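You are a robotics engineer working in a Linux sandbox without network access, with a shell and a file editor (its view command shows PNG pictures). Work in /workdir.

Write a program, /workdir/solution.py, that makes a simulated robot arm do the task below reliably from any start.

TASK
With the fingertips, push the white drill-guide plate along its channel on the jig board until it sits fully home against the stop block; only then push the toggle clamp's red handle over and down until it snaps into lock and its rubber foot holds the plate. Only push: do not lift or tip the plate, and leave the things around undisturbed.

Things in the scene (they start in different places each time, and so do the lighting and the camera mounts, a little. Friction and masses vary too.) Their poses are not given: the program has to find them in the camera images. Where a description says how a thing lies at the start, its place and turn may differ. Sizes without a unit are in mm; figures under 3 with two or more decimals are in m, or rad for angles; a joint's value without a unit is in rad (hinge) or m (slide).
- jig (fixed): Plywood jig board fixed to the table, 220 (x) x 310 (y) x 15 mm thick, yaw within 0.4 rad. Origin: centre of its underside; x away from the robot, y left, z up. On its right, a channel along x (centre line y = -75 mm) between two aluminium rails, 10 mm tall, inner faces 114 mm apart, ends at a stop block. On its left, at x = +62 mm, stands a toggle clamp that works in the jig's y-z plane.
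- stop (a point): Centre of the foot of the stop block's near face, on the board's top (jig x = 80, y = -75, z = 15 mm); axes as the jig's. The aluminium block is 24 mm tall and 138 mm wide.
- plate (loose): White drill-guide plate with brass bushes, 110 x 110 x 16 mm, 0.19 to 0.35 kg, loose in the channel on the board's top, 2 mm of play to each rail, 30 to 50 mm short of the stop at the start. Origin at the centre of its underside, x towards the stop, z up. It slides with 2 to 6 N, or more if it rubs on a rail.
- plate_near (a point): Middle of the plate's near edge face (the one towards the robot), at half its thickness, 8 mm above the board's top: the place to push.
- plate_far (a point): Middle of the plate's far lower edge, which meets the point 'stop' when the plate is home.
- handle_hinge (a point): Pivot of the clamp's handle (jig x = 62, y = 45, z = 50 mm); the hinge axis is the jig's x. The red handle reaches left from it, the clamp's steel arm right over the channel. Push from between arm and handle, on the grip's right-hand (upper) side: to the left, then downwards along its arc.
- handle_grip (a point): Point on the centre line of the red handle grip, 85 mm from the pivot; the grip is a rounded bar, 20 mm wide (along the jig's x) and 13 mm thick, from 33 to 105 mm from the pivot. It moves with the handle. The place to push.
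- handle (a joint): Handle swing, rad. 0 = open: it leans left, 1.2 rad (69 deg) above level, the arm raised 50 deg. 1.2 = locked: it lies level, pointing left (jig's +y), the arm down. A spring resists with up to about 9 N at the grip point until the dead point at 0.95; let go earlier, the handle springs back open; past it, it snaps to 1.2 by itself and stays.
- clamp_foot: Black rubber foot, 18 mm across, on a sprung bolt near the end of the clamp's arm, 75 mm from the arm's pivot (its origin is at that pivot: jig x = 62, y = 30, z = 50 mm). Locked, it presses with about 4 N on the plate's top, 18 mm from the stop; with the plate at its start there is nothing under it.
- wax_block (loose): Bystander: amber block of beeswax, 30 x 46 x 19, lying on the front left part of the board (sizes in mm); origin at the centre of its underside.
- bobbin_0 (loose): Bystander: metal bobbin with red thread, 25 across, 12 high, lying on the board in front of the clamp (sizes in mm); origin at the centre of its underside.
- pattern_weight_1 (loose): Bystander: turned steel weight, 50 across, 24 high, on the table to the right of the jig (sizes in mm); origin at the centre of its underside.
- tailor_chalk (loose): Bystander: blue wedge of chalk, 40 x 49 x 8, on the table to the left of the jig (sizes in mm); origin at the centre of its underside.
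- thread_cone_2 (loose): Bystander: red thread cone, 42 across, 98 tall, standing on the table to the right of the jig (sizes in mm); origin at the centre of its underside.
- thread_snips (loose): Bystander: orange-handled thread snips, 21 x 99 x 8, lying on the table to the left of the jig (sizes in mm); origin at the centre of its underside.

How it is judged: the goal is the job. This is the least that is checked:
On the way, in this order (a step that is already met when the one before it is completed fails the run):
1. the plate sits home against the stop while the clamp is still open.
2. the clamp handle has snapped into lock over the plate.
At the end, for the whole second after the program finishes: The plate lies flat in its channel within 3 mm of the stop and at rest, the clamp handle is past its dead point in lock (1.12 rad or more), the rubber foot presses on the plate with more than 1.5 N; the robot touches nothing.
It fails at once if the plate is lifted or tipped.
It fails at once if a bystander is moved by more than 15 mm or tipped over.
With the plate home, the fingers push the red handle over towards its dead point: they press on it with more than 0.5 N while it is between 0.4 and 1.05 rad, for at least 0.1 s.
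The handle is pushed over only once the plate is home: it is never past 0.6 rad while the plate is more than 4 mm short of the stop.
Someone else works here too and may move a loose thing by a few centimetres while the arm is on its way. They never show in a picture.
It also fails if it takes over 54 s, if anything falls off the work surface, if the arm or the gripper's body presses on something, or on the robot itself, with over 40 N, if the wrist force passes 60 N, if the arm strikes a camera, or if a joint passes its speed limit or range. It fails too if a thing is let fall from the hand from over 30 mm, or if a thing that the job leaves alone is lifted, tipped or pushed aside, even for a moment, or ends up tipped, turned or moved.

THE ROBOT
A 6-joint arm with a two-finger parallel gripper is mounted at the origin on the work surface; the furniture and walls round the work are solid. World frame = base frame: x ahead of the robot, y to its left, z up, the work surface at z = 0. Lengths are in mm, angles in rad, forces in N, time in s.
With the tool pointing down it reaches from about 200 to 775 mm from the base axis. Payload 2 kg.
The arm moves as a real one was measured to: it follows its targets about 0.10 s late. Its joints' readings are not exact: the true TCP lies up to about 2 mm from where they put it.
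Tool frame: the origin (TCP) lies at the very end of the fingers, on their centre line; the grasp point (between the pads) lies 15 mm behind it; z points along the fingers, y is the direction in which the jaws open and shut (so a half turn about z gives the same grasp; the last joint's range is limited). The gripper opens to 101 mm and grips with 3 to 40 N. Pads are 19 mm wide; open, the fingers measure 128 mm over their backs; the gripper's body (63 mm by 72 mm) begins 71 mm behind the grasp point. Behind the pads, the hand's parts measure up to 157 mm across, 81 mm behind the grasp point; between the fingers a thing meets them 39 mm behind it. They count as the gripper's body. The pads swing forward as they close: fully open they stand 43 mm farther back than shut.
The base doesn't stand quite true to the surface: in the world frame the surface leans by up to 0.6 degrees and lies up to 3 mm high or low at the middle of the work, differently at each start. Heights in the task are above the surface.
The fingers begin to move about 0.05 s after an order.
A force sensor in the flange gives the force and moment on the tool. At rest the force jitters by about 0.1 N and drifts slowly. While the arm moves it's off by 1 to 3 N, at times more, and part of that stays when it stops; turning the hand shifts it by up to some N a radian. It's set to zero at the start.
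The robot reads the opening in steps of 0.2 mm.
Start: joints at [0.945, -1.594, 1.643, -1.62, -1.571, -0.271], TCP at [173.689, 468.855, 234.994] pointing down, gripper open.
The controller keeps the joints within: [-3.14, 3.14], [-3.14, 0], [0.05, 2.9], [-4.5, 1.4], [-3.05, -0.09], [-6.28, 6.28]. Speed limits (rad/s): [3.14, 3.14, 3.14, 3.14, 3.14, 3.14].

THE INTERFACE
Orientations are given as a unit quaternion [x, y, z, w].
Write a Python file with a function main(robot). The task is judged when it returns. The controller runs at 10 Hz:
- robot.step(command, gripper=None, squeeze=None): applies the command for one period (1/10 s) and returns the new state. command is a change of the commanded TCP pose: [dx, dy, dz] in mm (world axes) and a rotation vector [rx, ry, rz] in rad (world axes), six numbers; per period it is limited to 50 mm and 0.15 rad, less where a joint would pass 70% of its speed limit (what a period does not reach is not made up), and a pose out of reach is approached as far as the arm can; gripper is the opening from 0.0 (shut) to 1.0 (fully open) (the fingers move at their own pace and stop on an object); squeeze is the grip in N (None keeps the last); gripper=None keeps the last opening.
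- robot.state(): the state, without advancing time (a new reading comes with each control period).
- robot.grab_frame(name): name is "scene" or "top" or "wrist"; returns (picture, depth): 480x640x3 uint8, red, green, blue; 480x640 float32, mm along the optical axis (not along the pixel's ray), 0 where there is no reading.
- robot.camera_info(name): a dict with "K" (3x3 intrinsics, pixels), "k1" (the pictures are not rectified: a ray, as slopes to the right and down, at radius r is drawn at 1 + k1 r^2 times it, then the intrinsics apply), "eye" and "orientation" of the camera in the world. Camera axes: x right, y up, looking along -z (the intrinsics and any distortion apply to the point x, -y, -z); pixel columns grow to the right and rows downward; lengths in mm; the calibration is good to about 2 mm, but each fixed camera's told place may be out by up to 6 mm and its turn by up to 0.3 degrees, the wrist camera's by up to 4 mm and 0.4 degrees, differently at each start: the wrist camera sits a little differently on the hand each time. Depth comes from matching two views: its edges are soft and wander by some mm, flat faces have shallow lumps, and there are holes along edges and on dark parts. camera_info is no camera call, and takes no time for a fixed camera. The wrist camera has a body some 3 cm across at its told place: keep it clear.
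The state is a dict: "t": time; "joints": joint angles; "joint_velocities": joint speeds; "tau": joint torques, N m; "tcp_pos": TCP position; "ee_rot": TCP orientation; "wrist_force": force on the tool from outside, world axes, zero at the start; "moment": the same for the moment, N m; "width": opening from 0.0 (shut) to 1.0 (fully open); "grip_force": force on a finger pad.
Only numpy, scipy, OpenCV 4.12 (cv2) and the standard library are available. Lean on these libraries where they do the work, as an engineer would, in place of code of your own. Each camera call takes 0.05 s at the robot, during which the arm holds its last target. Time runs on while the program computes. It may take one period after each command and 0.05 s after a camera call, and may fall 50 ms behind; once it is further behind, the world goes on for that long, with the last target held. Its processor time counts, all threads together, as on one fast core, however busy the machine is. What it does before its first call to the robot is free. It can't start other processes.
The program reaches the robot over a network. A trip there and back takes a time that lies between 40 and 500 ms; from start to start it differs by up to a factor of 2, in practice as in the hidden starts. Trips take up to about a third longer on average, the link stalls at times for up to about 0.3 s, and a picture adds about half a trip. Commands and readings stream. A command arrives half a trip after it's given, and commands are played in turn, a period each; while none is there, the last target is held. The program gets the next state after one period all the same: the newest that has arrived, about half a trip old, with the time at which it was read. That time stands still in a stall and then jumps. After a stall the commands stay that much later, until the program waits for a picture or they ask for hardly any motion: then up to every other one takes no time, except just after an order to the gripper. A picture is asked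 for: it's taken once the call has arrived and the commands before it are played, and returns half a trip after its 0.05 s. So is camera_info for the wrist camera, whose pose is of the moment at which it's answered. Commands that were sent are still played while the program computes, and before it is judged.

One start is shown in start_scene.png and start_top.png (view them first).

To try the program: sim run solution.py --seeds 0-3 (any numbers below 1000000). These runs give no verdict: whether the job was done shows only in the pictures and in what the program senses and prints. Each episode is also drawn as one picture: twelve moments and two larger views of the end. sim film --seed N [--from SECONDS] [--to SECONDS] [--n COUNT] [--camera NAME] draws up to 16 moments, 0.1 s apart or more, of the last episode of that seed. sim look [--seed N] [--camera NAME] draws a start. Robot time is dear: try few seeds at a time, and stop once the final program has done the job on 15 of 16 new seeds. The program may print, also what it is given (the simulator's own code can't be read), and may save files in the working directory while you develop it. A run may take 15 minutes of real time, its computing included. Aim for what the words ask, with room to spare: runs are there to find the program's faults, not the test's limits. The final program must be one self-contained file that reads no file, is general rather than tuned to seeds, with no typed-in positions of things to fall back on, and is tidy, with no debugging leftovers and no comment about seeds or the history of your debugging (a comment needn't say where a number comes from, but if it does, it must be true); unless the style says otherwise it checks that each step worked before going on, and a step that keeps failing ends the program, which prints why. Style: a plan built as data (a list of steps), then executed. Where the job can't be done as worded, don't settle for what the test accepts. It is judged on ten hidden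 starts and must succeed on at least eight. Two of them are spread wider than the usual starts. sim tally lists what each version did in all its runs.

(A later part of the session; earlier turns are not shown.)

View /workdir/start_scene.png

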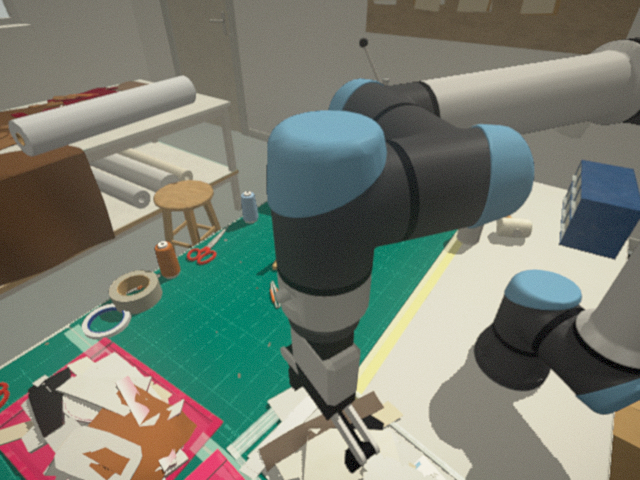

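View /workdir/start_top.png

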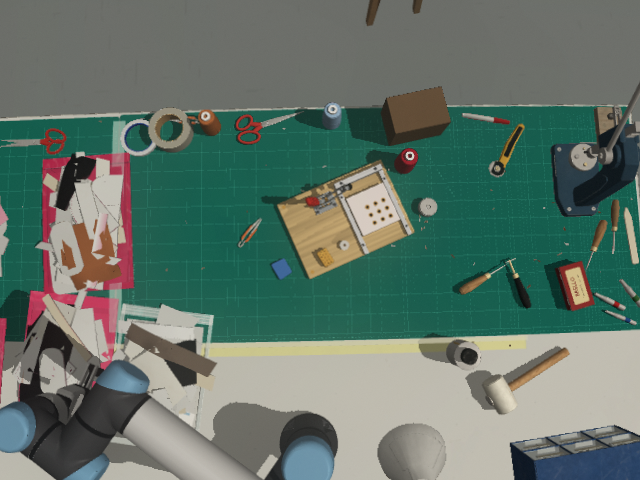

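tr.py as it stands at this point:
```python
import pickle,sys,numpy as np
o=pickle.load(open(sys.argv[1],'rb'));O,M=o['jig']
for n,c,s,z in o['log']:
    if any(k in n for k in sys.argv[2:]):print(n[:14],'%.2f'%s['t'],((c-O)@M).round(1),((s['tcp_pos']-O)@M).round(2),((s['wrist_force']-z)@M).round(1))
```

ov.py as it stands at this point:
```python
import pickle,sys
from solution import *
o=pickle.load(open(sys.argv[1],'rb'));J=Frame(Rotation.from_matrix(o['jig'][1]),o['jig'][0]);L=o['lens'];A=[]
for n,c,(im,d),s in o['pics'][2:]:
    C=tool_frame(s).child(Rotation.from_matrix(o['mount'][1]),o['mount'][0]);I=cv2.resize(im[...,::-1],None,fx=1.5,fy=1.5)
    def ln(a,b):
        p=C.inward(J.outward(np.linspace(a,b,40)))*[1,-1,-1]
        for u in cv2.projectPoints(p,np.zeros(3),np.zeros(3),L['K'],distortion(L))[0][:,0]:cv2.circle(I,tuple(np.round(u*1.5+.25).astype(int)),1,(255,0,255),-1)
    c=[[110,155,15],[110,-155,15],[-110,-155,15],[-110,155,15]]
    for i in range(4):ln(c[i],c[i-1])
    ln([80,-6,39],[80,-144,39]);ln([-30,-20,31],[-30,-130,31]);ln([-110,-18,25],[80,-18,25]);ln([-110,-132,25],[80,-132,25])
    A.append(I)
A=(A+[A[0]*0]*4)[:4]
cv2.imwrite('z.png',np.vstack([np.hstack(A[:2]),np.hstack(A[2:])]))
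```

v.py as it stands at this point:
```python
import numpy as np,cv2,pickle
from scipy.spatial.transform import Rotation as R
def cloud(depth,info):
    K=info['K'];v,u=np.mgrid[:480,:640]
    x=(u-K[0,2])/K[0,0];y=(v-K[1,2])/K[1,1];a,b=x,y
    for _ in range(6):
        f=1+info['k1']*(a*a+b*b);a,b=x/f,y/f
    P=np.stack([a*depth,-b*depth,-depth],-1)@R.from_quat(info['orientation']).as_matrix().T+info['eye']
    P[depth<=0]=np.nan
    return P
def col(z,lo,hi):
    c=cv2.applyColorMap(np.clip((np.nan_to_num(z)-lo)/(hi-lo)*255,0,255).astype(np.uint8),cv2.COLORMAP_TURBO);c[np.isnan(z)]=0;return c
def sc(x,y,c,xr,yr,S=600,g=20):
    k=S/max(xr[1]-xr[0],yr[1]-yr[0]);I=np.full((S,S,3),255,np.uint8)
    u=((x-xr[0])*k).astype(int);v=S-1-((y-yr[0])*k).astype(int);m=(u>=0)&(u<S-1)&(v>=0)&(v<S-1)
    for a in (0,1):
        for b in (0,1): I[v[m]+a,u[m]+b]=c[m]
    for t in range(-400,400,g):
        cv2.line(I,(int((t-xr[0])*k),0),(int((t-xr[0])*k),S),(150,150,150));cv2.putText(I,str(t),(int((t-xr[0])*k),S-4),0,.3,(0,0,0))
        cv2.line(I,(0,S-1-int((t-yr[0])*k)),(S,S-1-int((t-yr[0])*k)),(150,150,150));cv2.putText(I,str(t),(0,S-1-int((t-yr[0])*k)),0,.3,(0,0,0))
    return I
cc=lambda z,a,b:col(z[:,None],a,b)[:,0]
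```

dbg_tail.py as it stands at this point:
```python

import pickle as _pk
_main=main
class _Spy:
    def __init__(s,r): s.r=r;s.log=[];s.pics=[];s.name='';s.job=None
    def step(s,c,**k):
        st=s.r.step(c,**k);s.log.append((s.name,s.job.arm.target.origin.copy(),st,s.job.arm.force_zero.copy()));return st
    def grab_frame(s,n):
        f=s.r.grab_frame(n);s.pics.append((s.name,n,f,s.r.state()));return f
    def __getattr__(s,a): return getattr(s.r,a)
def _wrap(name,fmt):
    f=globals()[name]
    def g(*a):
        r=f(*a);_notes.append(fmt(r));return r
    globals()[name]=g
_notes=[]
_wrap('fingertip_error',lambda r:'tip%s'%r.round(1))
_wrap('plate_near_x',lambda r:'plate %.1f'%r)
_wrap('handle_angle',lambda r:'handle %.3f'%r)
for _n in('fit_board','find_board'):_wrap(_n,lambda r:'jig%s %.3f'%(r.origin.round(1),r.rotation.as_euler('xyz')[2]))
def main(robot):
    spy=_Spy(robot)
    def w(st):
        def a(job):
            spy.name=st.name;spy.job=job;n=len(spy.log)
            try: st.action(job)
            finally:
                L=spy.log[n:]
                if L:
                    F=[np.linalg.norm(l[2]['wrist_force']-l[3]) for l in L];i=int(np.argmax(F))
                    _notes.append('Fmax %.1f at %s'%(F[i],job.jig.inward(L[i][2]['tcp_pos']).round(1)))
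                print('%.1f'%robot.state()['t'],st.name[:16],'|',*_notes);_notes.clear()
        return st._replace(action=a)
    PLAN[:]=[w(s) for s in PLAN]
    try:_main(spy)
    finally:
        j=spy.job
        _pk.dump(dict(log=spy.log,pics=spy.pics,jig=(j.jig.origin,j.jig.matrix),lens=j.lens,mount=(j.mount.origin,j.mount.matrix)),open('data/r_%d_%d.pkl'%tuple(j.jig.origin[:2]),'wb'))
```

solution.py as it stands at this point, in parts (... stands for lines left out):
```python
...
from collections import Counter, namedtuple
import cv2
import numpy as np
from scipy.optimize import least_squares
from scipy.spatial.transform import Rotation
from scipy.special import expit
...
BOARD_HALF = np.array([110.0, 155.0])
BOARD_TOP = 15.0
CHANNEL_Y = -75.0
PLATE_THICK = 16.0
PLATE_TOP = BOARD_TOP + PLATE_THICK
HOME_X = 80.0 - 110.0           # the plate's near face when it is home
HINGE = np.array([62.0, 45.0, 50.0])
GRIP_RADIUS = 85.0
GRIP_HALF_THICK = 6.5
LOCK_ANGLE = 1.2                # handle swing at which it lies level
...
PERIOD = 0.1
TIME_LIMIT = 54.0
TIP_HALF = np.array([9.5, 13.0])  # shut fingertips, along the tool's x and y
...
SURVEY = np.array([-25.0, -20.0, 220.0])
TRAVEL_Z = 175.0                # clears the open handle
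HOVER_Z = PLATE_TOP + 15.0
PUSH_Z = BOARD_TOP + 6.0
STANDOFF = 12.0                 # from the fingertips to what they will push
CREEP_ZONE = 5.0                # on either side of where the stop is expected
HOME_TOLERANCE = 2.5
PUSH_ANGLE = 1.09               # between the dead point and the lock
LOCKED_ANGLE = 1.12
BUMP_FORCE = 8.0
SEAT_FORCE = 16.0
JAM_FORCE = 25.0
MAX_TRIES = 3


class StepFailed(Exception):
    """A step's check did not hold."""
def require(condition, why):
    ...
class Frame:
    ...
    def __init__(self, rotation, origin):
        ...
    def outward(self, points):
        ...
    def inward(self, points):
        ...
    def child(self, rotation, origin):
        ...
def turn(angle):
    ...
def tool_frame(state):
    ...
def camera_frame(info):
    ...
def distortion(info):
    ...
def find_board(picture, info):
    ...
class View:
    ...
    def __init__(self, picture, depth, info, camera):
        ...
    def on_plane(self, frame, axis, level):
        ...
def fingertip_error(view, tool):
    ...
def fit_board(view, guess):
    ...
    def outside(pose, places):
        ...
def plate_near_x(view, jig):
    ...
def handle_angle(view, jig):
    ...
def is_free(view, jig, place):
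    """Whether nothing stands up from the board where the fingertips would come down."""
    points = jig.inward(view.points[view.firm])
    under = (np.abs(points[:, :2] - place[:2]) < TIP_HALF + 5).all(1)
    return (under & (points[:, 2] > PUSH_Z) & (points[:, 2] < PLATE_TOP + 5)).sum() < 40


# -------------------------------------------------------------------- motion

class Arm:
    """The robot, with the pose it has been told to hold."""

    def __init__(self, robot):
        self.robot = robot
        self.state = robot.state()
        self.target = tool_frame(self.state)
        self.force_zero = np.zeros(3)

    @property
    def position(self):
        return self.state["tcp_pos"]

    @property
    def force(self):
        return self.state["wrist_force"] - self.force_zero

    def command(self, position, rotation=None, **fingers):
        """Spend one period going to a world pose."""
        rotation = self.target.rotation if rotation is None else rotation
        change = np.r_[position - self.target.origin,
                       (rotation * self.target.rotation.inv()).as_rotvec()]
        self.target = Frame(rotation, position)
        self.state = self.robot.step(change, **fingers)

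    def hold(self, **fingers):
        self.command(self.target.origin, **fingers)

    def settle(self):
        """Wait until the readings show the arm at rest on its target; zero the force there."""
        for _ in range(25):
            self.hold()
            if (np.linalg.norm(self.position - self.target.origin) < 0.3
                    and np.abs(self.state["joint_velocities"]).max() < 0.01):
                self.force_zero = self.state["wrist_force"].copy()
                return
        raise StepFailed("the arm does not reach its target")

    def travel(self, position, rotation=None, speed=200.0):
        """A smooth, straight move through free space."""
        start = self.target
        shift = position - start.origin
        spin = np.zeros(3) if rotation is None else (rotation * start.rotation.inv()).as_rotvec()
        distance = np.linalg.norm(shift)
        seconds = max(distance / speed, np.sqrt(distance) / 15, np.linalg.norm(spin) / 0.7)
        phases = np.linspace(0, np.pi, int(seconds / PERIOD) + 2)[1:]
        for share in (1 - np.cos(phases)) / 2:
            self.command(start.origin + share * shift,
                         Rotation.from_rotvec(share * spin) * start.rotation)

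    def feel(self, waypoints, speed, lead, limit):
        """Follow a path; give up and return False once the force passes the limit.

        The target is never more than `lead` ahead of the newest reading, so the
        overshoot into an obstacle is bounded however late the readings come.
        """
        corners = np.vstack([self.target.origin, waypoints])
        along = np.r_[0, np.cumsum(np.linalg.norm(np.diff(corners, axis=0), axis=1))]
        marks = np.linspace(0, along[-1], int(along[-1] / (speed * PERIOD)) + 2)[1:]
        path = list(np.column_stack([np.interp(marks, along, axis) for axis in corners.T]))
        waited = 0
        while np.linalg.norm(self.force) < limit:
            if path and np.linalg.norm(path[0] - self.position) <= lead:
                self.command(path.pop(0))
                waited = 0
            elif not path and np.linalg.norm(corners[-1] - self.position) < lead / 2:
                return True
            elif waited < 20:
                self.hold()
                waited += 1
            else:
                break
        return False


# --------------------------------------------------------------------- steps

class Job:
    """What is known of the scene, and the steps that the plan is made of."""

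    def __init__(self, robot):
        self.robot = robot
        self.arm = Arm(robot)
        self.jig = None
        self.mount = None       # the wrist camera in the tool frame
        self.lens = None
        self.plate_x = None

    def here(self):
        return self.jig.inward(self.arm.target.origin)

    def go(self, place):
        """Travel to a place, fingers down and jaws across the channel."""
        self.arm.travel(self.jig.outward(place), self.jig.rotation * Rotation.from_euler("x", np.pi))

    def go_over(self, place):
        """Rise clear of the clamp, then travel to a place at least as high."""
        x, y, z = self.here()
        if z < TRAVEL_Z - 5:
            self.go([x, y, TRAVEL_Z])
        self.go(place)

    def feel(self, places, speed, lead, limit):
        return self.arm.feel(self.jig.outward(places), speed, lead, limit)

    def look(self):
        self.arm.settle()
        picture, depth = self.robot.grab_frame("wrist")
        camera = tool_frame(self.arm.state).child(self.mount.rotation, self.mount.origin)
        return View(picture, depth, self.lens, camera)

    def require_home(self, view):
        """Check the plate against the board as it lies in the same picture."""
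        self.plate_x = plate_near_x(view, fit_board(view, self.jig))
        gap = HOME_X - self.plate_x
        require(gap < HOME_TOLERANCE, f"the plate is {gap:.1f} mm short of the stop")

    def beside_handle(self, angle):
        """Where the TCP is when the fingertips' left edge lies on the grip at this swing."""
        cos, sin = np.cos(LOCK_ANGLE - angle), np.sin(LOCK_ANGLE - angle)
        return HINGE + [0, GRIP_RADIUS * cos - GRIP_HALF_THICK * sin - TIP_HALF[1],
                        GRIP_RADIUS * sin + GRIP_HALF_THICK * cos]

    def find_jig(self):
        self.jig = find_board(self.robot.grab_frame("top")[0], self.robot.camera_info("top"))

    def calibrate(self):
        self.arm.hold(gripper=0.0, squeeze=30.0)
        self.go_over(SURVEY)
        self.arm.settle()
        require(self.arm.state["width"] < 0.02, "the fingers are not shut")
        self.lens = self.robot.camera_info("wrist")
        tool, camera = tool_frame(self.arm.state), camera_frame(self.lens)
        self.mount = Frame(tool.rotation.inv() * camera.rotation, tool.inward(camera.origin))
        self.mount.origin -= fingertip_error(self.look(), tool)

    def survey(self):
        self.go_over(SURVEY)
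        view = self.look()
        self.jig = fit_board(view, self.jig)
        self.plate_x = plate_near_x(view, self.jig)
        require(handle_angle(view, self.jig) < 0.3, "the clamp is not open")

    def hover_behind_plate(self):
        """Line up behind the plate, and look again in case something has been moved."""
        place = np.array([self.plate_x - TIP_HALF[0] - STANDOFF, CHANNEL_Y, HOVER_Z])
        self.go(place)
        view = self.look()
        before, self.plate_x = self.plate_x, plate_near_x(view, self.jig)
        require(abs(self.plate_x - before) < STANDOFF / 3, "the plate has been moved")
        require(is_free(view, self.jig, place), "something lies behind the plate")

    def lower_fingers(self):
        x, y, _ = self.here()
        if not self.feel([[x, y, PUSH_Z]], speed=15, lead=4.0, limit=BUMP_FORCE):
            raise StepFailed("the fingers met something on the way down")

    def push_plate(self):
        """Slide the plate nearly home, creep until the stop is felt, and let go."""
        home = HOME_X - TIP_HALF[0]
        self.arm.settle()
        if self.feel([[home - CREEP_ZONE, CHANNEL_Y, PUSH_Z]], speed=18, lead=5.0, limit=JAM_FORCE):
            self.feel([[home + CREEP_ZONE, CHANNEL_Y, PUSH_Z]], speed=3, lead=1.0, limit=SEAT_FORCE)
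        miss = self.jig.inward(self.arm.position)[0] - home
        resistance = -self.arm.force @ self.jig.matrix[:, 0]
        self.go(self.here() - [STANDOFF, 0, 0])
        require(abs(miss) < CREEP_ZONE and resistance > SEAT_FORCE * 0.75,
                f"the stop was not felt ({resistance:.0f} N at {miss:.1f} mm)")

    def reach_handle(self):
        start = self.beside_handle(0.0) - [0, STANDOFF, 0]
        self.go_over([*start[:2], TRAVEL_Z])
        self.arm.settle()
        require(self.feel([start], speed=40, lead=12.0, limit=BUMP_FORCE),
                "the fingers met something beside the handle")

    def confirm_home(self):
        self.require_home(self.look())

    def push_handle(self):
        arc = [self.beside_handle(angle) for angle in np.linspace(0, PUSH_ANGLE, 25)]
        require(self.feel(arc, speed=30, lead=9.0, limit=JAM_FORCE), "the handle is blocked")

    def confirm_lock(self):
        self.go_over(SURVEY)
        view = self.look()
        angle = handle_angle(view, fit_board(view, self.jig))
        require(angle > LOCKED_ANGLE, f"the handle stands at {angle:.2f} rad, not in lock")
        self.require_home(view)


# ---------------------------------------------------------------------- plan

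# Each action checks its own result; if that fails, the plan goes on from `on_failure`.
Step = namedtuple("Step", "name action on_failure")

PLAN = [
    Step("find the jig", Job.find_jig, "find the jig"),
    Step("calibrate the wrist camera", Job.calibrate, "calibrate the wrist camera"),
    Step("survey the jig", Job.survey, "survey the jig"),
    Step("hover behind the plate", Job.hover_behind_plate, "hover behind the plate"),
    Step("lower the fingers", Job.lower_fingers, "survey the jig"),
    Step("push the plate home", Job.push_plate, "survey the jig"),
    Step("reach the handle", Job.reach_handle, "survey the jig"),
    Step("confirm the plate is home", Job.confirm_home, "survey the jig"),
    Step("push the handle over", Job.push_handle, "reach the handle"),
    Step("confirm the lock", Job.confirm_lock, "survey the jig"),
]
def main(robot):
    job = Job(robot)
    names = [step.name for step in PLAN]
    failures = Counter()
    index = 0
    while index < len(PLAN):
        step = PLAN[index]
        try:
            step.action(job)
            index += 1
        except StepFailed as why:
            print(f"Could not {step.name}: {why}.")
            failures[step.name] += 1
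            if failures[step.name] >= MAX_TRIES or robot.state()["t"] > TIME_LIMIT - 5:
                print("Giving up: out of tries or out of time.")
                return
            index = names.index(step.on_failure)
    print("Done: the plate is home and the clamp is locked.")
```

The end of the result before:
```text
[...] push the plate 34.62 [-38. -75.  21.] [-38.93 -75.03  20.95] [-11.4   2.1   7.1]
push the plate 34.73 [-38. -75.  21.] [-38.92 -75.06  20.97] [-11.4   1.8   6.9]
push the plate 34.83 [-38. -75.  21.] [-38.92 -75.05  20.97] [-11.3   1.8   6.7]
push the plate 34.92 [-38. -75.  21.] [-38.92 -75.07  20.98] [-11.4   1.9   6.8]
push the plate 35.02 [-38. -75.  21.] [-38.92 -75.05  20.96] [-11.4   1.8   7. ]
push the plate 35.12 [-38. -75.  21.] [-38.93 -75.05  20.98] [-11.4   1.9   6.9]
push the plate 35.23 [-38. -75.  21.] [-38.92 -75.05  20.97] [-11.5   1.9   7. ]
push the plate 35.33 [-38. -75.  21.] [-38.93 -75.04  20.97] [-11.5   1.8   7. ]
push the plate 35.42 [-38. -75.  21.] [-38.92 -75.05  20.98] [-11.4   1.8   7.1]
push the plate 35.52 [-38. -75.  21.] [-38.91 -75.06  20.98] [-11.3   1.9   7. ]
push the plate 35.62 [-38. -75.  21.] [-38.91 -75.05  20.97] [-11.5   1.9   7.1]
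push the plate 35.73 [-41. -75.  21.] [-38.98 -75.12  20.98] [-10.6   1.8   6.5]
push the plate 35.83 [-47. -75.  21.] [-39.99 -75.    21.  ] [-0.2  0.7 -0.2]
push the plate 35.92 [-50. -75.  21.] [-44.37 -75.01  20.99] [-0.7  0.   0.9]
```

```bash
cd /workdir; python3 - <<'E'
s=open('solution.py').read()
s=s.replace("SEAT_FORCE = 16.0","SEAT_FORCE = 14.0")
s=s.replace("speed=15, lead=4.0","speed=12, lead=3.3").replace("speed=18, lead=5.0","speed=13, lead=3.5").replace("speed=3, lead=1.0","speed=3, lead=1.7")
s=s.replace("resistance > SEAT_FORCE * 0.75","resistance > 0.6 * SEAT_FORCE")
s=s.replace("speed=30, lead=9.0","speed=24, lead=7.0")
s=s.replace('''        if not self.feel([[x, y, PUSH_Z]], speed=12, lead=3.3, limit=BUMP_FORCE):
            raise StepFailed("the fingers met something on the way down")
''','''        require(self.feel([[x, y, PUSH_Z]], speed=12, lead=3.3, limit=BUMP_FORCE),
                "the fingers met something on the way down")
''')
s=s.replace('''    def go_over(self, place):
        """Rise clear of the clamp, then travel to a place at least as high."""
        x, y, z = self.here()
        if z < TRAVEL_Z - 5:
            self.go([x, y, TRAVEL_Z])
        self.go(place)
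''','''    def rise(self):
        """Go straight up until the fingers clear the clamp."""
        x, y, z = self.arm.target.origin
        if z < TRAVEL_Z - 10:
            self.arm.travel(np.array([x, y, TRAVEL_Z]))

    def go_over(self, place):
        self.rise()
        self.go(place)
''')
s=s.replace('''out of time.")
''','''out of time.")
                job.rise()
''')
open('solution.py','w').write(s)
E
cat solution.py dbg_tail.py > dbg.py; rm data/r_*; sim run dbg.py --seeds 1; python3 tr.py data/r_* "push the h" | awk 'NR%2'; python3 ov.py data/r_*
```

```text
seed 1: ran (26.96 s, 0.3 s of it while the program computed)
  peaks (forces smoothed over 0.04 s; joint_speed as a share of its limit): {'wrist_N': 17.99, 'joint_speed': 0.24}
  printed:
    0.2 find the jig | jig[542. -18.   0.] 0.360
    4.0 calibrate the wr | tip[ 0.2 -2.5 -2.2] Fmax 3.2 at [-50.4  84.6 222.6]
    4.4 survey the jig | jig[547.7 -29.8  -0.6] 0.359 plate -72.3 handle -0.006 Fmax 0.2 at [-28.1  -7.5 220.4]
    5.8 hover behind the | plate -72.4 Fmax 3.3 at [-55.9 -36.9 145.5]
    8.0 lower the finger | Fmax 1.2 at [-93.8 -75.   33.4]
    14.6 push the plate h | Fmax 17.9 at [-39.2 -75.3  21.1]
    18.0 reach the handle | Fmax 3.1 at [ -3.2 -25.1 175.1]
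    18.5 confirm the plat | jig[ 5.494e+02 -2.910e+01 -4.000e-01] 0.359 plate -29.7 Fmax 1.2 at [ 62.   44.8 131.6]
    23.4 push the handle  | Fmax 10.4 at [ 62.2  80.5 120.3]
    25.6 confirm the lock | jig[547.5 -29.8  -0.6] 0.359 handle 1.206 jig[547.5 -29.8  -0.6] 0.359 plate -29.2 Fmax 3.5 at [ 54.1 104.6 179.9]
    Done: the plate is home and the clamp is locked.
seed 1 drawn, picture: /workdir/pics/film_5_1.png
1 run
push the handl 18.59 [ 62.   47.1 131.6] [ 62.02  44.81 131.6 ] [ 0.  -0.1  0. ]
push the handl 18.79 [ 62.   51.9 131.6] [ 61.99  48.38 131.56] [ 0.1  0.5 -0.9]
push the handl 18.99 [ 62.   56.7 131.6] [ 61.99  53.16 131.59] [ 0.1 -0.  -0.7]
push the handl 19.19 [ 62.   61.2 130.1] [ 62.03  57.44 131.3 ] [-0.6 -5.6  1.5]
push the handl 19.39 [ 62.   63.4 129.2] [ 62.08  61.14 130.13] [-0.2 -7.5  2. ]
push the handl 19.59 [ 62.   67.8 127.4] [ 62.08  63.48 129.26] [-1.6 -7.   3.4]
push the handl 19.79 [ 62.   69.9 126.3] [ 62.08  66.56 127.98] [-1.7 -6.9  3.7]
push the handl 19.99 [ 62.   72.1 125.2] [ 62.14  69.91 126.45] [-2.1 -5.7  5.4]
push the handl 20.19 [ 62.   76.2 122.9] [ 62.16  72.19 125.3 ] [-2.4 -5.1  6.7]
push the handl 20.39 [ 62.   78.2 121.6] [ 62.15  75.16 123.67] [-1.9 -4.7  6.6]
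push the handl 20.58 [ 62.   80.2 120.3] [ 62.17  78.19 121.8 ] [-2.7 -4.7  8.1]
push the handl 20.79 [ 62.   84.1 117.5] [ 62.18  80.47 120.3 ] [-3.2 -3.6  9.2]
push the handl 20.99 [ 62.   87.8 114.5] [ 62.21  84.38 117.53] [-2.5 -2.3  9. ]
push the handl 21.19 [ 62.   91.3 111.2] [ 62.21  88.15 114.44] [-2.3 -1.7  8.7]
push the handl 21.39 [ 62.   94.6 107.8] [ 62.22  91.74 111.13] [-3.3 -0.4  9.3]
push the handl 21.59 [ 62.   97.8 104.2] [ 62.22  95.12 107.62] [-2.  -0.3  8.5]
push the handl 21.79 [ 62.  100.7 100.5] [ 62.24  98.32 103.92] [-1.1  0.9  7.5]
push the handl 21.99 [ 62.  103.4  96.6] [ 62.22 101.3   99.99] [-1.9  1.1  5.9]
push the handl 22.19 [ 62.  105.9  92.5] [ 62.21 104.04  95.95] [-1.   1.8  5. ]
push the handl 22.39 [ 62.  108.1  88.3] [ 62.22 106.56  91.76] [0.  2.  4.1]
push the handl 22.58 [ 62.  110.2  84. ] [ 62.21 108.72  87.6 ] [0.7 2.4 2.9]
push the handl 22.79 [ 62.  111.9  79.6] [ 62.12 110.71  82.93] [0.8 0.9 0.6]
push the handl 22.99 [ 62.  113.5  75. ] [ 62.01 112.38  78.37] [ 0.2  0.9 -0.1]
push the handl 23.19 [ 62.  114.7  70.4] [ 62.   113.82  73.82] [ 0.8  0.9 -0.5]
push the handl 23.39 [ 62.  115.8  65.8] [ 61.99 115.02  69.19] [ 0.1  0.6 -0.6]
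```

View /workdir/pics/film_5_1.png

View /workdir/z.png

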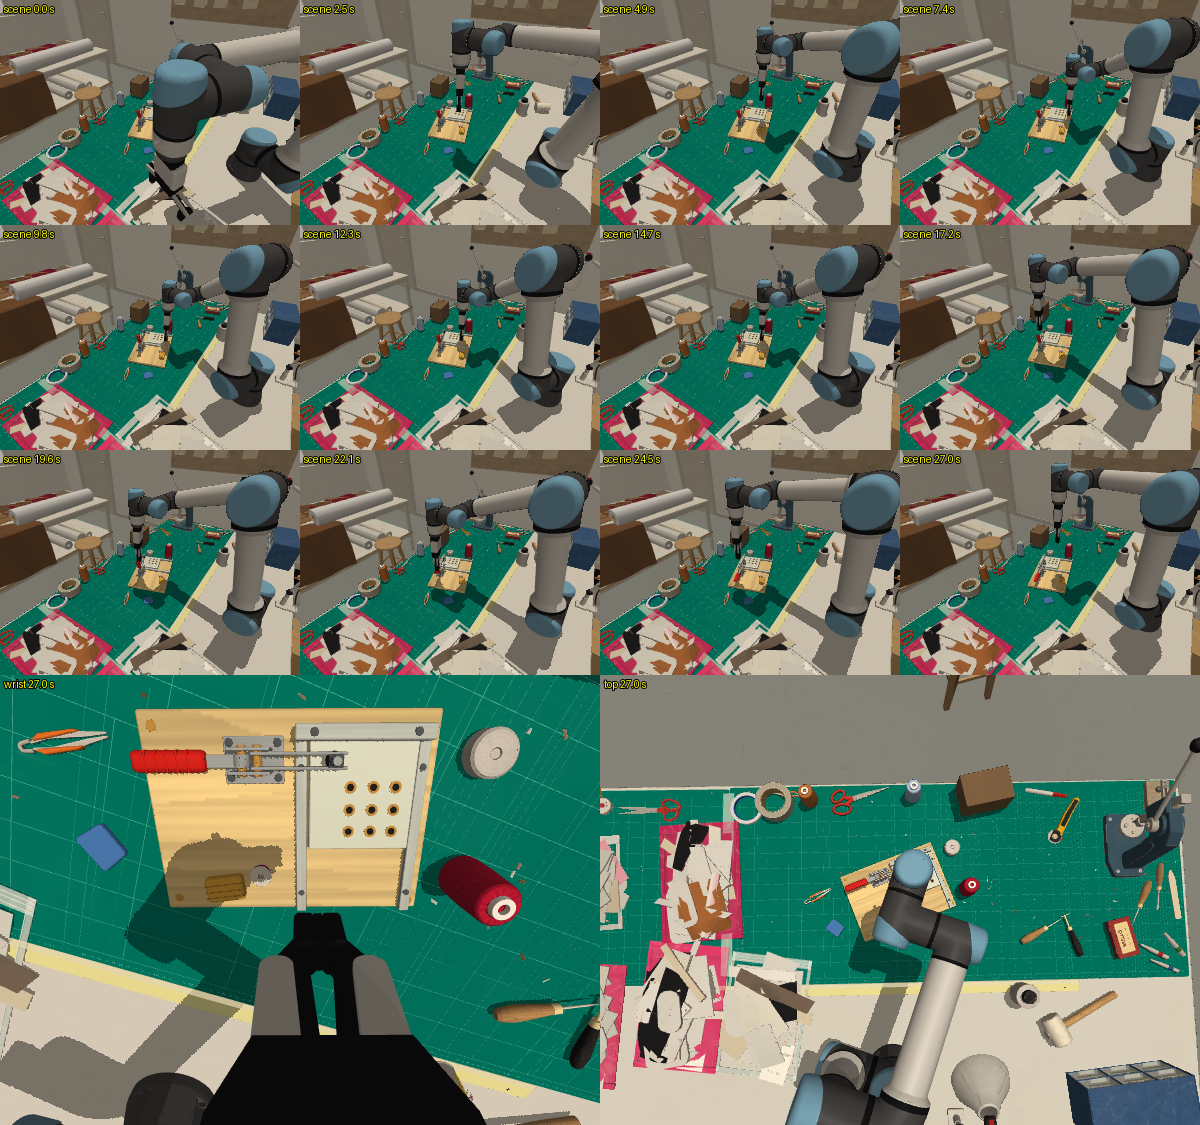

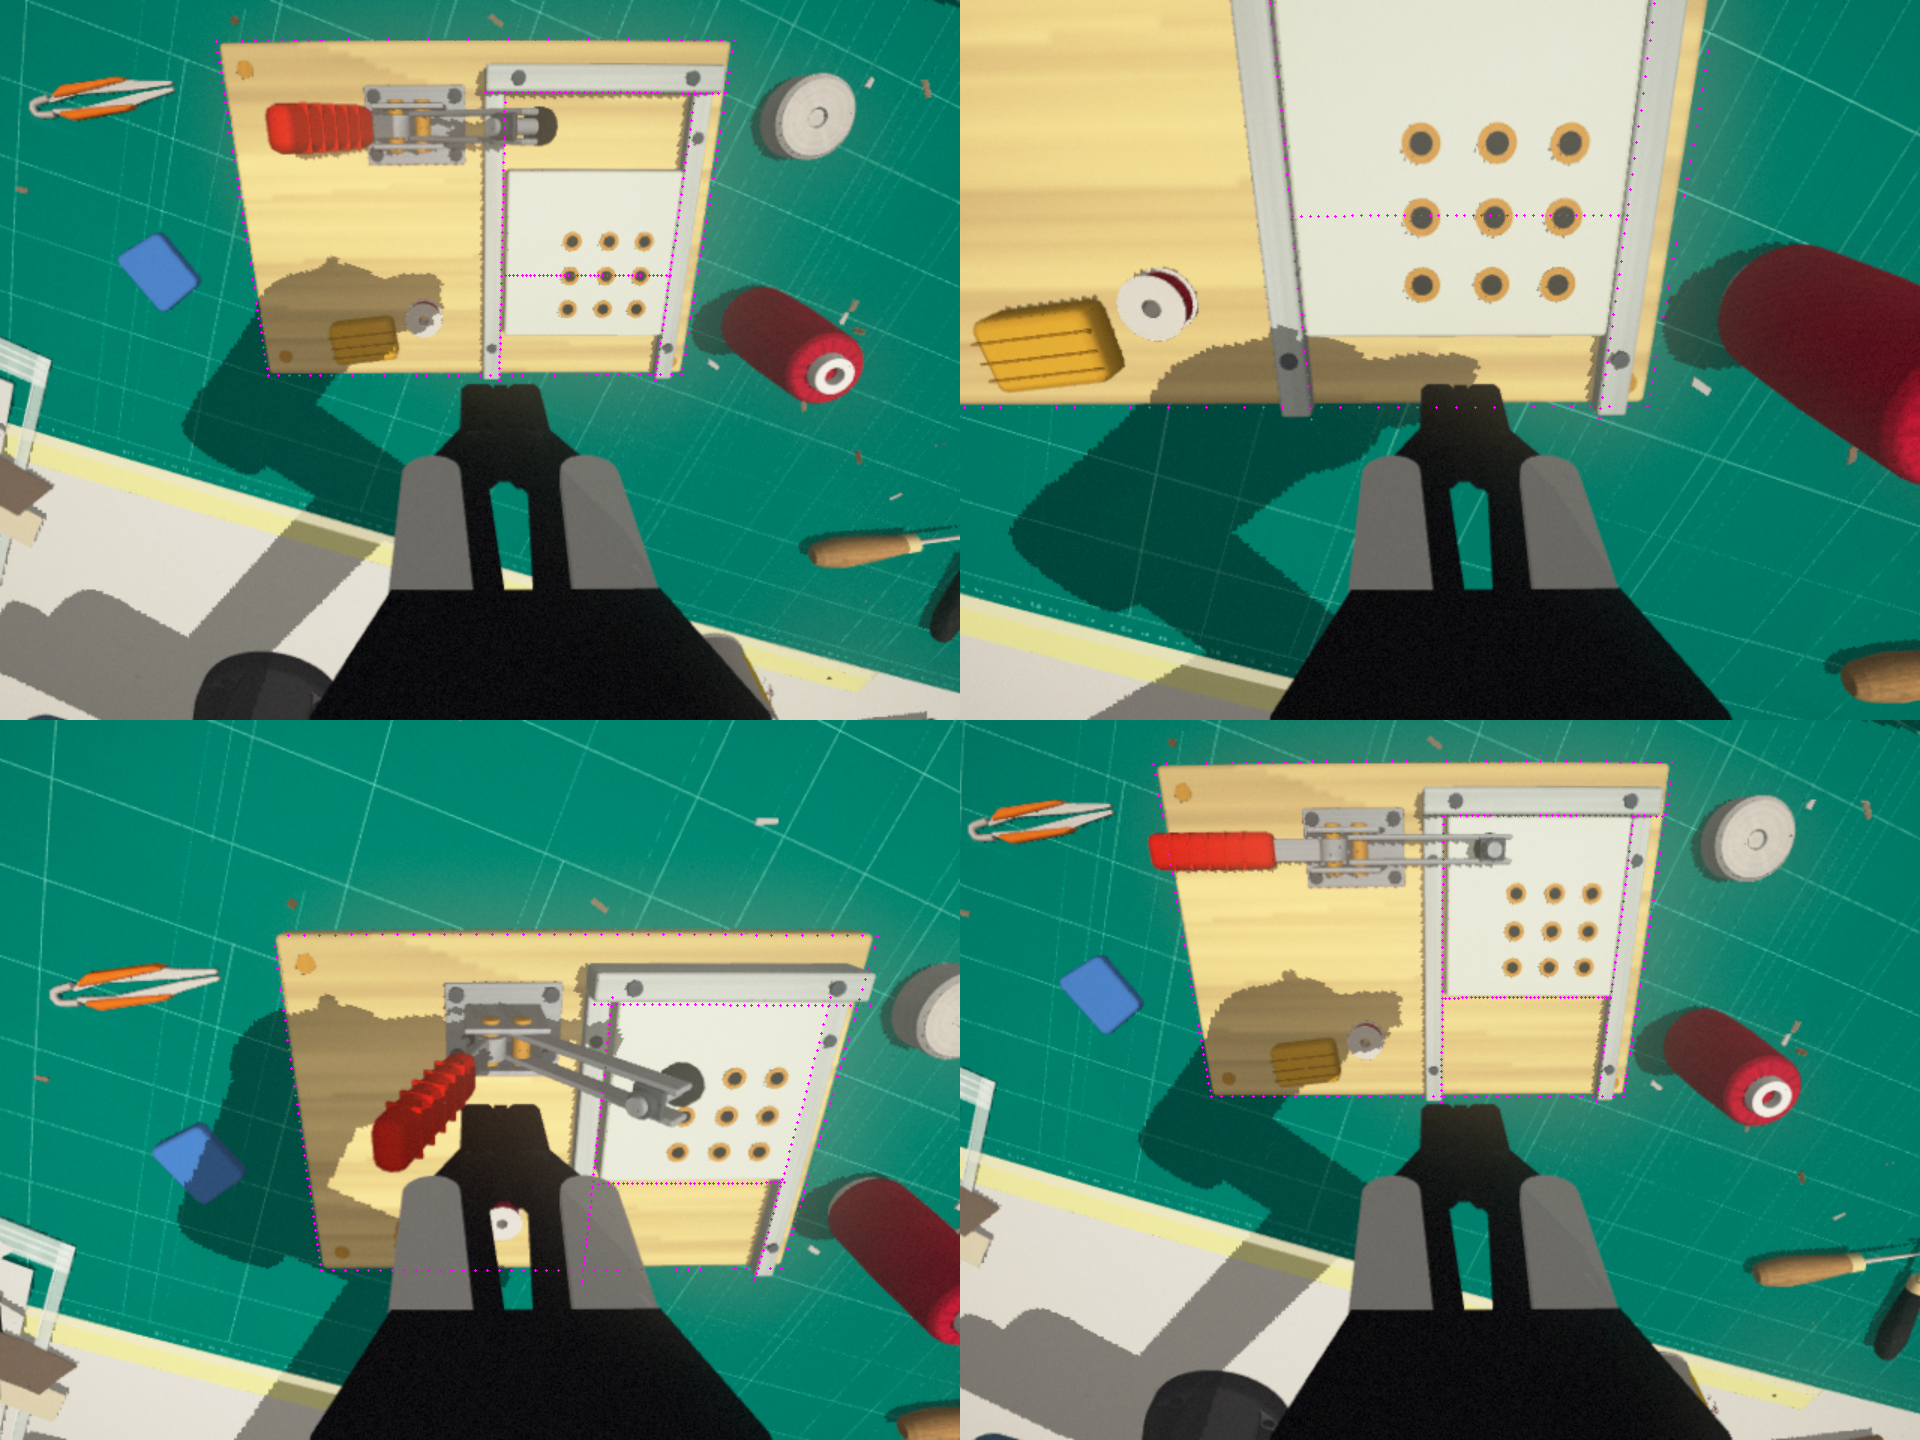

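```bash
cd /workdir; sed -i 's/^import pickle as _pk/import pickle as _pk\nnp.set_printoptions(suppress=True)/' dbg_tail.py; cat solution.py dbg_tail.py > dbg.py; sim run dbg.py --seeds 2-7
```

```text
seed 2: ran (26.37 s, 0.29 s of it while the program computed)
  peaks (forces smoothed over 0.04 s; joint_speed as a share of its limit): {'wrist_N': 19.11, 'joint_speed': 0.26}
  printed:
    0.2 find the jig | jig[526. -74.   0.] -0.320
    4.1 calibrate the wr | tip[-1.1  0.7 -1.9] Fmax 2.5 at [-196.5  132.2  225.4]
    4.5 survey the jig | jig[520.6 -77.9  -1.4] -0.330 plate -66.5 handle -0.001 Fmax 0.3 at [-20.5 -15.4 221.4]
    5.9 hover behind the | plate -66.3 Fmax 2.0 at [-84.  -71.4  56.4]
    8.1 lower the finger | Fmax 1.2 at [-88.  -75.   25.1]
    14.2 push the plate h | Fmax 19.8 at [-39.5 -75.2  20.9]
    17.6 reach the handle | Fmax 1.9 at [-49.7 -75.5 162.6]
    18.0 confirm the plat | jig[522.3 -77.5  -1.3] -0.329 plate -29.0 Fmax 1.1 at [ 62.   44.8 131.6]
    22.8 push the handle  | Fmax 12.3 at [ 62.1  84.8 117.6]
    25.0 confirm the lock | jig[520.6 -77.7  -1.5] -0.327 handle 1.211 jig[520.6 -77.7  -1.5] -0.327 plate -28.3 Fmax 2.3 at [ 33.9  71.1 190.8]
    Done: the plate is home and the clamp is locked.
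seed 3: stopped at 6.02 s: the arm or the gripper's body pressed on something with over 40 N (arm forearm on clamp_lamp_c1) (6.02 s, 0.12 s of it while the program computed)
  peaks (forces smoothed over 0.04 s; joint_speed as a share of its limit): {'wrist_N': 0.97, 'joint_speed': 0.26}
  printed:
    0.2 find the jig | jig[ 566. -146.    0.] 0.080
    4.4 calibrate the wr | tip[ 1.7  0.2 -3.2] Fmax 2.6 at [-221.3  392.6  229.4]
    4.8 survey the jig | jig[ 564.7 -144.1   -5.5] 0.068 plate -77.9 handle 0.003 Fmax 0.3 at [-21.3 -22.6 225.7]
seed 4: ran (29.8 s, 0.28 s of it while the program computed)
  peaks (forces smoothed over 0.04 s; joint_speed as a share of its limit): {'wrist_N': 18.28, 'joint_speed': 0.24}
  printed:
    0.2 find the jig | jig[570. -94.   0.] -0.320
    4.6 calibrate the wr | tip[ 1.7 -0.6  1.4] Fmax 4.5 at [-41.2  -6.8 220.4]
    5.0 survey the jig | jig[574.7 -98.1   2.9] -0.332 plate -65.8 handle 0.004 Fmax 0.2 at [-31.3 -19.5 216.9]
    6.5 hover behind the | plate -66.1 Fmax 2.0 at [-60.6 -49.1 126. ]
    9.0 lower the finger | Fmax 1.7 at [-87.2 -75.   30.2]
    16.4 push the plate h | Fmax 18.8 at [-39.8 -75.   20.9]
    19.8 reach the handle | Fmax 3.0 at [-50.9 -75.   27.3]
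    20.3 confirm the plat | jig[576.3 -98.9   2.9] -0.334 plate -28.8 Fmax 1.2 at [ 62.   44.8 131.6]
    26.3 push the handle  | Fmax 11.6 at [ 62.3  84.5 117.9]
    28.5 confirm the lock | jig[574.9 -97.5   3. ] -0.330 handle 1.207 jig[574.9 -97.5   3. ] -0.330 plate -28.6 Fmax 2.0 at [ 61.9 115.5 110.6]
    Done: the plate is home and the clamp is locked.
seed 5: ran (26.53 s, 0.28 s of it while the program computed)
  peaks (forces smoothed over 0.04 s; joint_speed as a share of its limit): {'wrist_N': 22.36, 'joint_speed': 0.25}
  printed:
    0.1 find the jig | jig[530. 118.   0.] -0.160
    3.5 calibrate the wr | tip[3.2 1.7 0.9] Fmax 3.8 at [-27.5 -18.  220.1]
    3.9 survey the jig | jig[533.1 114.5  -3.2] -0.172 plate -78.9 handle 0.001 Fmax 0.1 at [-27.8 -16.8 223.3]
    5.5 hover behind the | plate -80.1 Fmax 2.9 at [-31.5 -20.  213.7]
    7.7 lower the finger | Fmax 1.1 at [-100.4  -75.    25.2]
    14.4 push the plate h | Fmax 22.9 at [-41.  -75.   20.8]
    18.1 reach the handle | Fmax 2.4 at [-50.9 -74.8  96.2]
    18.5 confirm the plat | jig[533.7 115.1  -2.4] -0.176 plate -30.2 Fmax 1.4 at [ 61.9  44.7 132.5]
    22.9 push the handle  | Fmax 9.3 at [ 62.2  74.5 123.8]
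    25.2 confirm the lock | jig[532.9 114.5  -3.1] -0.171 handle 1.197 jig[532.9 114.5  -3.1] -0.171 plate -29.5 Fmax 2.3 at [ 62.4 116.  131.4]
    Done: the plate is home and the clamp is locked.
seed 6: ran (27.27 s, 0.27 s of it while the program computed)
  peaks (forces smoothed over 0.04 s; joint_speed as a share of its limit): {'wrist_N': 20.63, 'joint_speed': 0.24}
  printed:
    0.2 find the jig | jig[570.  42.   0.] -0.080
    4.0 calibrate the wr | tip[ 1.5  1.5 -4.9] Fmax 3.7 at [-58.7  14.6 221.3]
    4.4 survey the jig | jig[568.7  43.2  -0.6] -0.099 plate -59.1 handle -0.002 Fmax 0.3 at [-24.3 -22.1 220.4]
    5.8 hover behind the | plate -60.0 Fmax 2.0 at [-64.3 -60.1  95.3]
    8.0 lower the finger | Fmax 1.6 at [-80.6 -75.   39.4]
    14.0 push the plate h | Fmax 20.9 at [-39.9 -75.   20.9]
    17.7 reach the handle | Fmax 3.4 at [-51.4 -75.2 138.7]
    18.2 confirm the plat | jig[570.1  43.2  -0.1] -0.100 plate -29.8 Fmax 1.2 at [ 61.9  44.7 132.2]
    23.7 push the handle  | Fmax 9.9 at [ 62.1  85.5 116.1]
    25.9 confirm the lock | jig[568.8  43.5  -0.5] -0.098 handle 1.199 jig[568.8  43.5  -0.5] -0.098 plate -29.5 Fmax 2.0 at [  8.2  31.4 203.5]
    Done: the plate is home and the clamp is locked.
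seed 7: ran (27.17 s, 0.28 s of it while the program computed)
  peaks (forces smoothed over 0.04 s; joint_speed as a share of its limit): {'wrist_N': 21.74, 'joint_speed': 0.28}
  printed:
    0.2 find the jig | jig[602. 122.   0.] -0.200
    3.7 calibrate the wr | tip[ 1.5 -1.2 -2.7] Fmax 2.8 at [-61.9   1.9 221.2]
    4.1 survey the jig | jig[596.9 120.5   2. ] -0.217 plate -73.1 handle 0.005 Fmax 0.4 at [-19.5 -17.3 218.1]
    5.5 hover behind the | plate -72.5 Fmax 1.8 at [-24.1 -21.  206.9]
    7.7 lower the finger | Fmax 1.8 at [-94.6 -75.   34.6]
    14.6 push the plate h | Fmax 20.9 at [-39.5 -74.9  21. ]
    18.2 reach the handle | Fmax 2.5 at [-36.  -60.3 173.8]
    18.7 confirm the plat | jig[598.8 120.2   2.5] -0.216 plate -29.7 Fmax 1.2 at [ 61.9  44.7 131.6]
    23.7 push the handle  | Fmax 9.5 at [ 62.2  88.1 114.6]
    25.9 confirm the lock | jig[597.  120.8   2.1] -0.214 handle 1.204 jig[597.  120.8   2.1] -0.214 plate -29.1 Fmax 2.4 at [ 61.8 115.7  68.3]
    Done: the plate is home and the clamp is locked.
seed 2 drawn, picture: /workdir/pics/film_11_2.png
seed 3 drawn, picture: /workdir/pics/film_11_3.png
seed 4 drawn, picture: /workdir/pics/film_11_4.png
seed 5 drawn, picture: /workdir/pics/film_11_5.png
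seed 6 drawn, picture: /workdir/pics/film_11_6.png
seed 7 drawn, picture: /workdir/pics/film_11_7.png
6 run
```

View /workdir/pics/film_11_3.png

```bash
cd /workdir; ls data; python3 -c "
from v import *
o=pickle.load(open('data/e1_386937.pkl','rb'))
(im,d),info=o['top'];P=cloud(d,info)
sl=np.s_[330:480,250:640]
f=lambda a:cv2.resize(a[sl],None,fx=3,fy=3,interpolation=cv2.INTER_NEAREST)
cv2.imwrite('z.png',np.vstack([f(im[...,::-1]),f(col(P[...,2],0,700))]))
for v in range(420,480,8):print(v,[P[v,u].round().tolist() for u in (385,400,415,430,440)])
"
```

View /workdir/z.png

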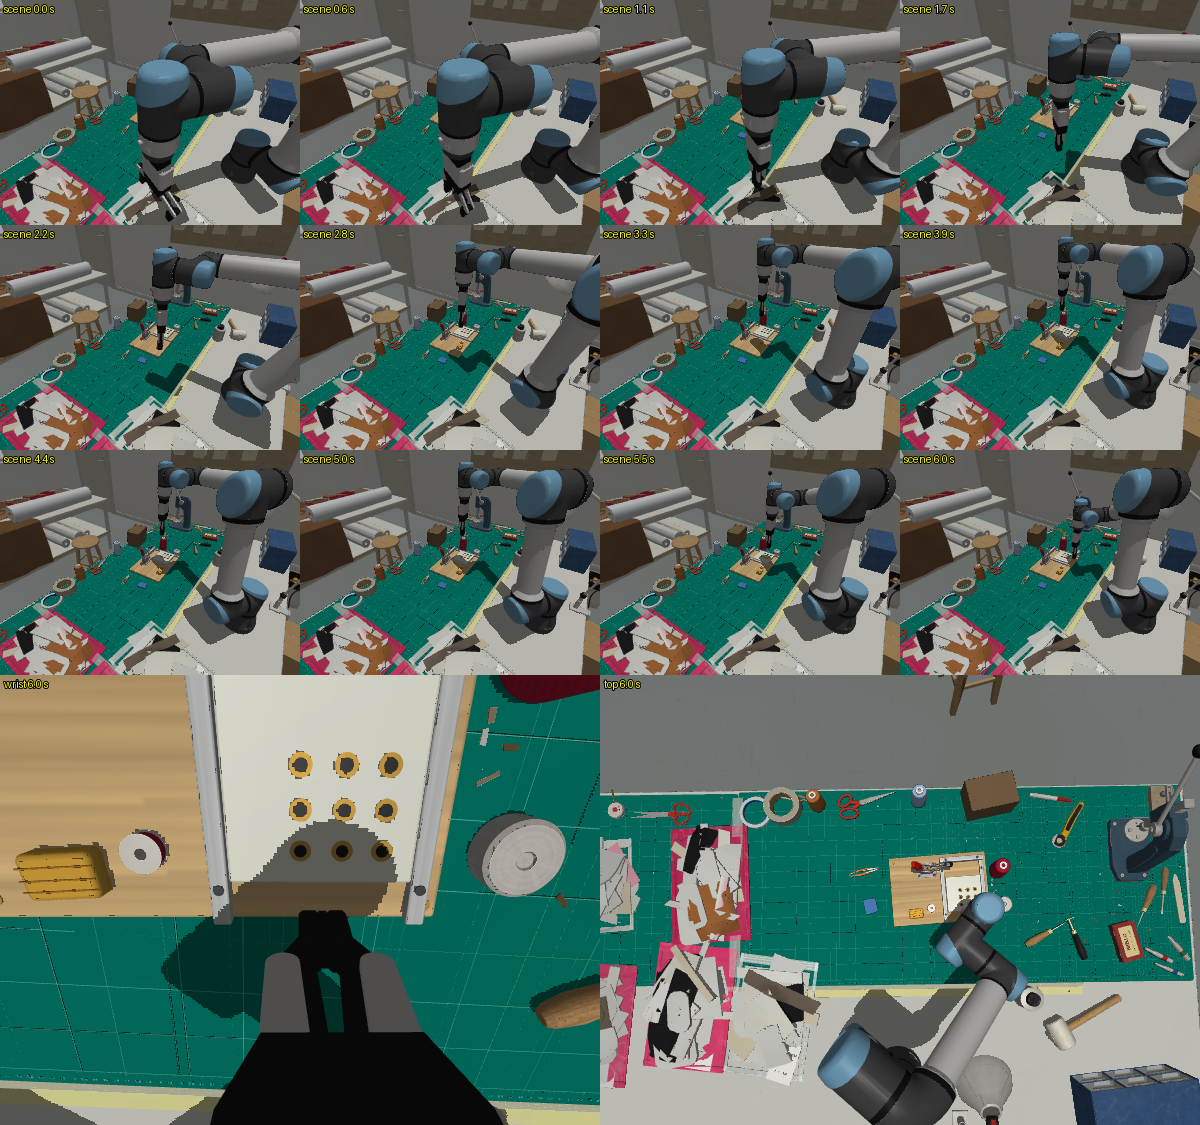

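```text
e1_386937.pkl
e2.pkl
r_520_-77.pkl
r_533_114.pkl
r_547_-29.pkl
r_564_-144.pkl
r_568_43.pkl
r_574_-98.pkl
r_596_120.pkl
420 [[54.0, -204.0, 3.0], [54.0, -244.0, 2.0], [nan, nan, nan], [53.0, -324.0, 1.0], [52.0, -351.0, -1.0]]
428 [[nan, nan, nan], [nan, nan, nan], [152.0, -193.0, 507.0], [nan, nan, nan], [32.0, -350.0, 3.0]]
436 [[nan, nan, nan], [141.0, -164.0, 519.0], [141.0, -190.0, 522.0], [138.0, -218.0, 511.0], [nan, nan, nan]]
444 [[123.0, -141.0, 500.0], [128.0, -164.0, 522.0], [130.0, -189.0, 530.0], [127.0, -216.0, 522.0], [nan, nan, nan]]
452 [[109.0, -141.0, 501.0], [116.0, -163.0, 529.0], [118.0, -187.0, 538.0], [116.0, -214.0, 531.0], [nan, nan, nan]]
460 [[89.0, -143.0, 481.0], [105.0, -162.0, 536.0], [106.0, -186.0, 543.0], [105.0, -213.0, 538.0], [93.0, -239.0, 499.0]]
468 [[nan, nan, nan], [90.0, -162.0, 533.0], [95.0, -185.0, 550.0], [94.0, -210.0, 549.0], [72.0, -244.0, 476.0]]
476 [[nan, nan, nan], [75.0, -163.0, 528.0], [84.0, -183.0, 557.0], [82.0, -210.0, 552.0], [nan, nan, nan]]
```

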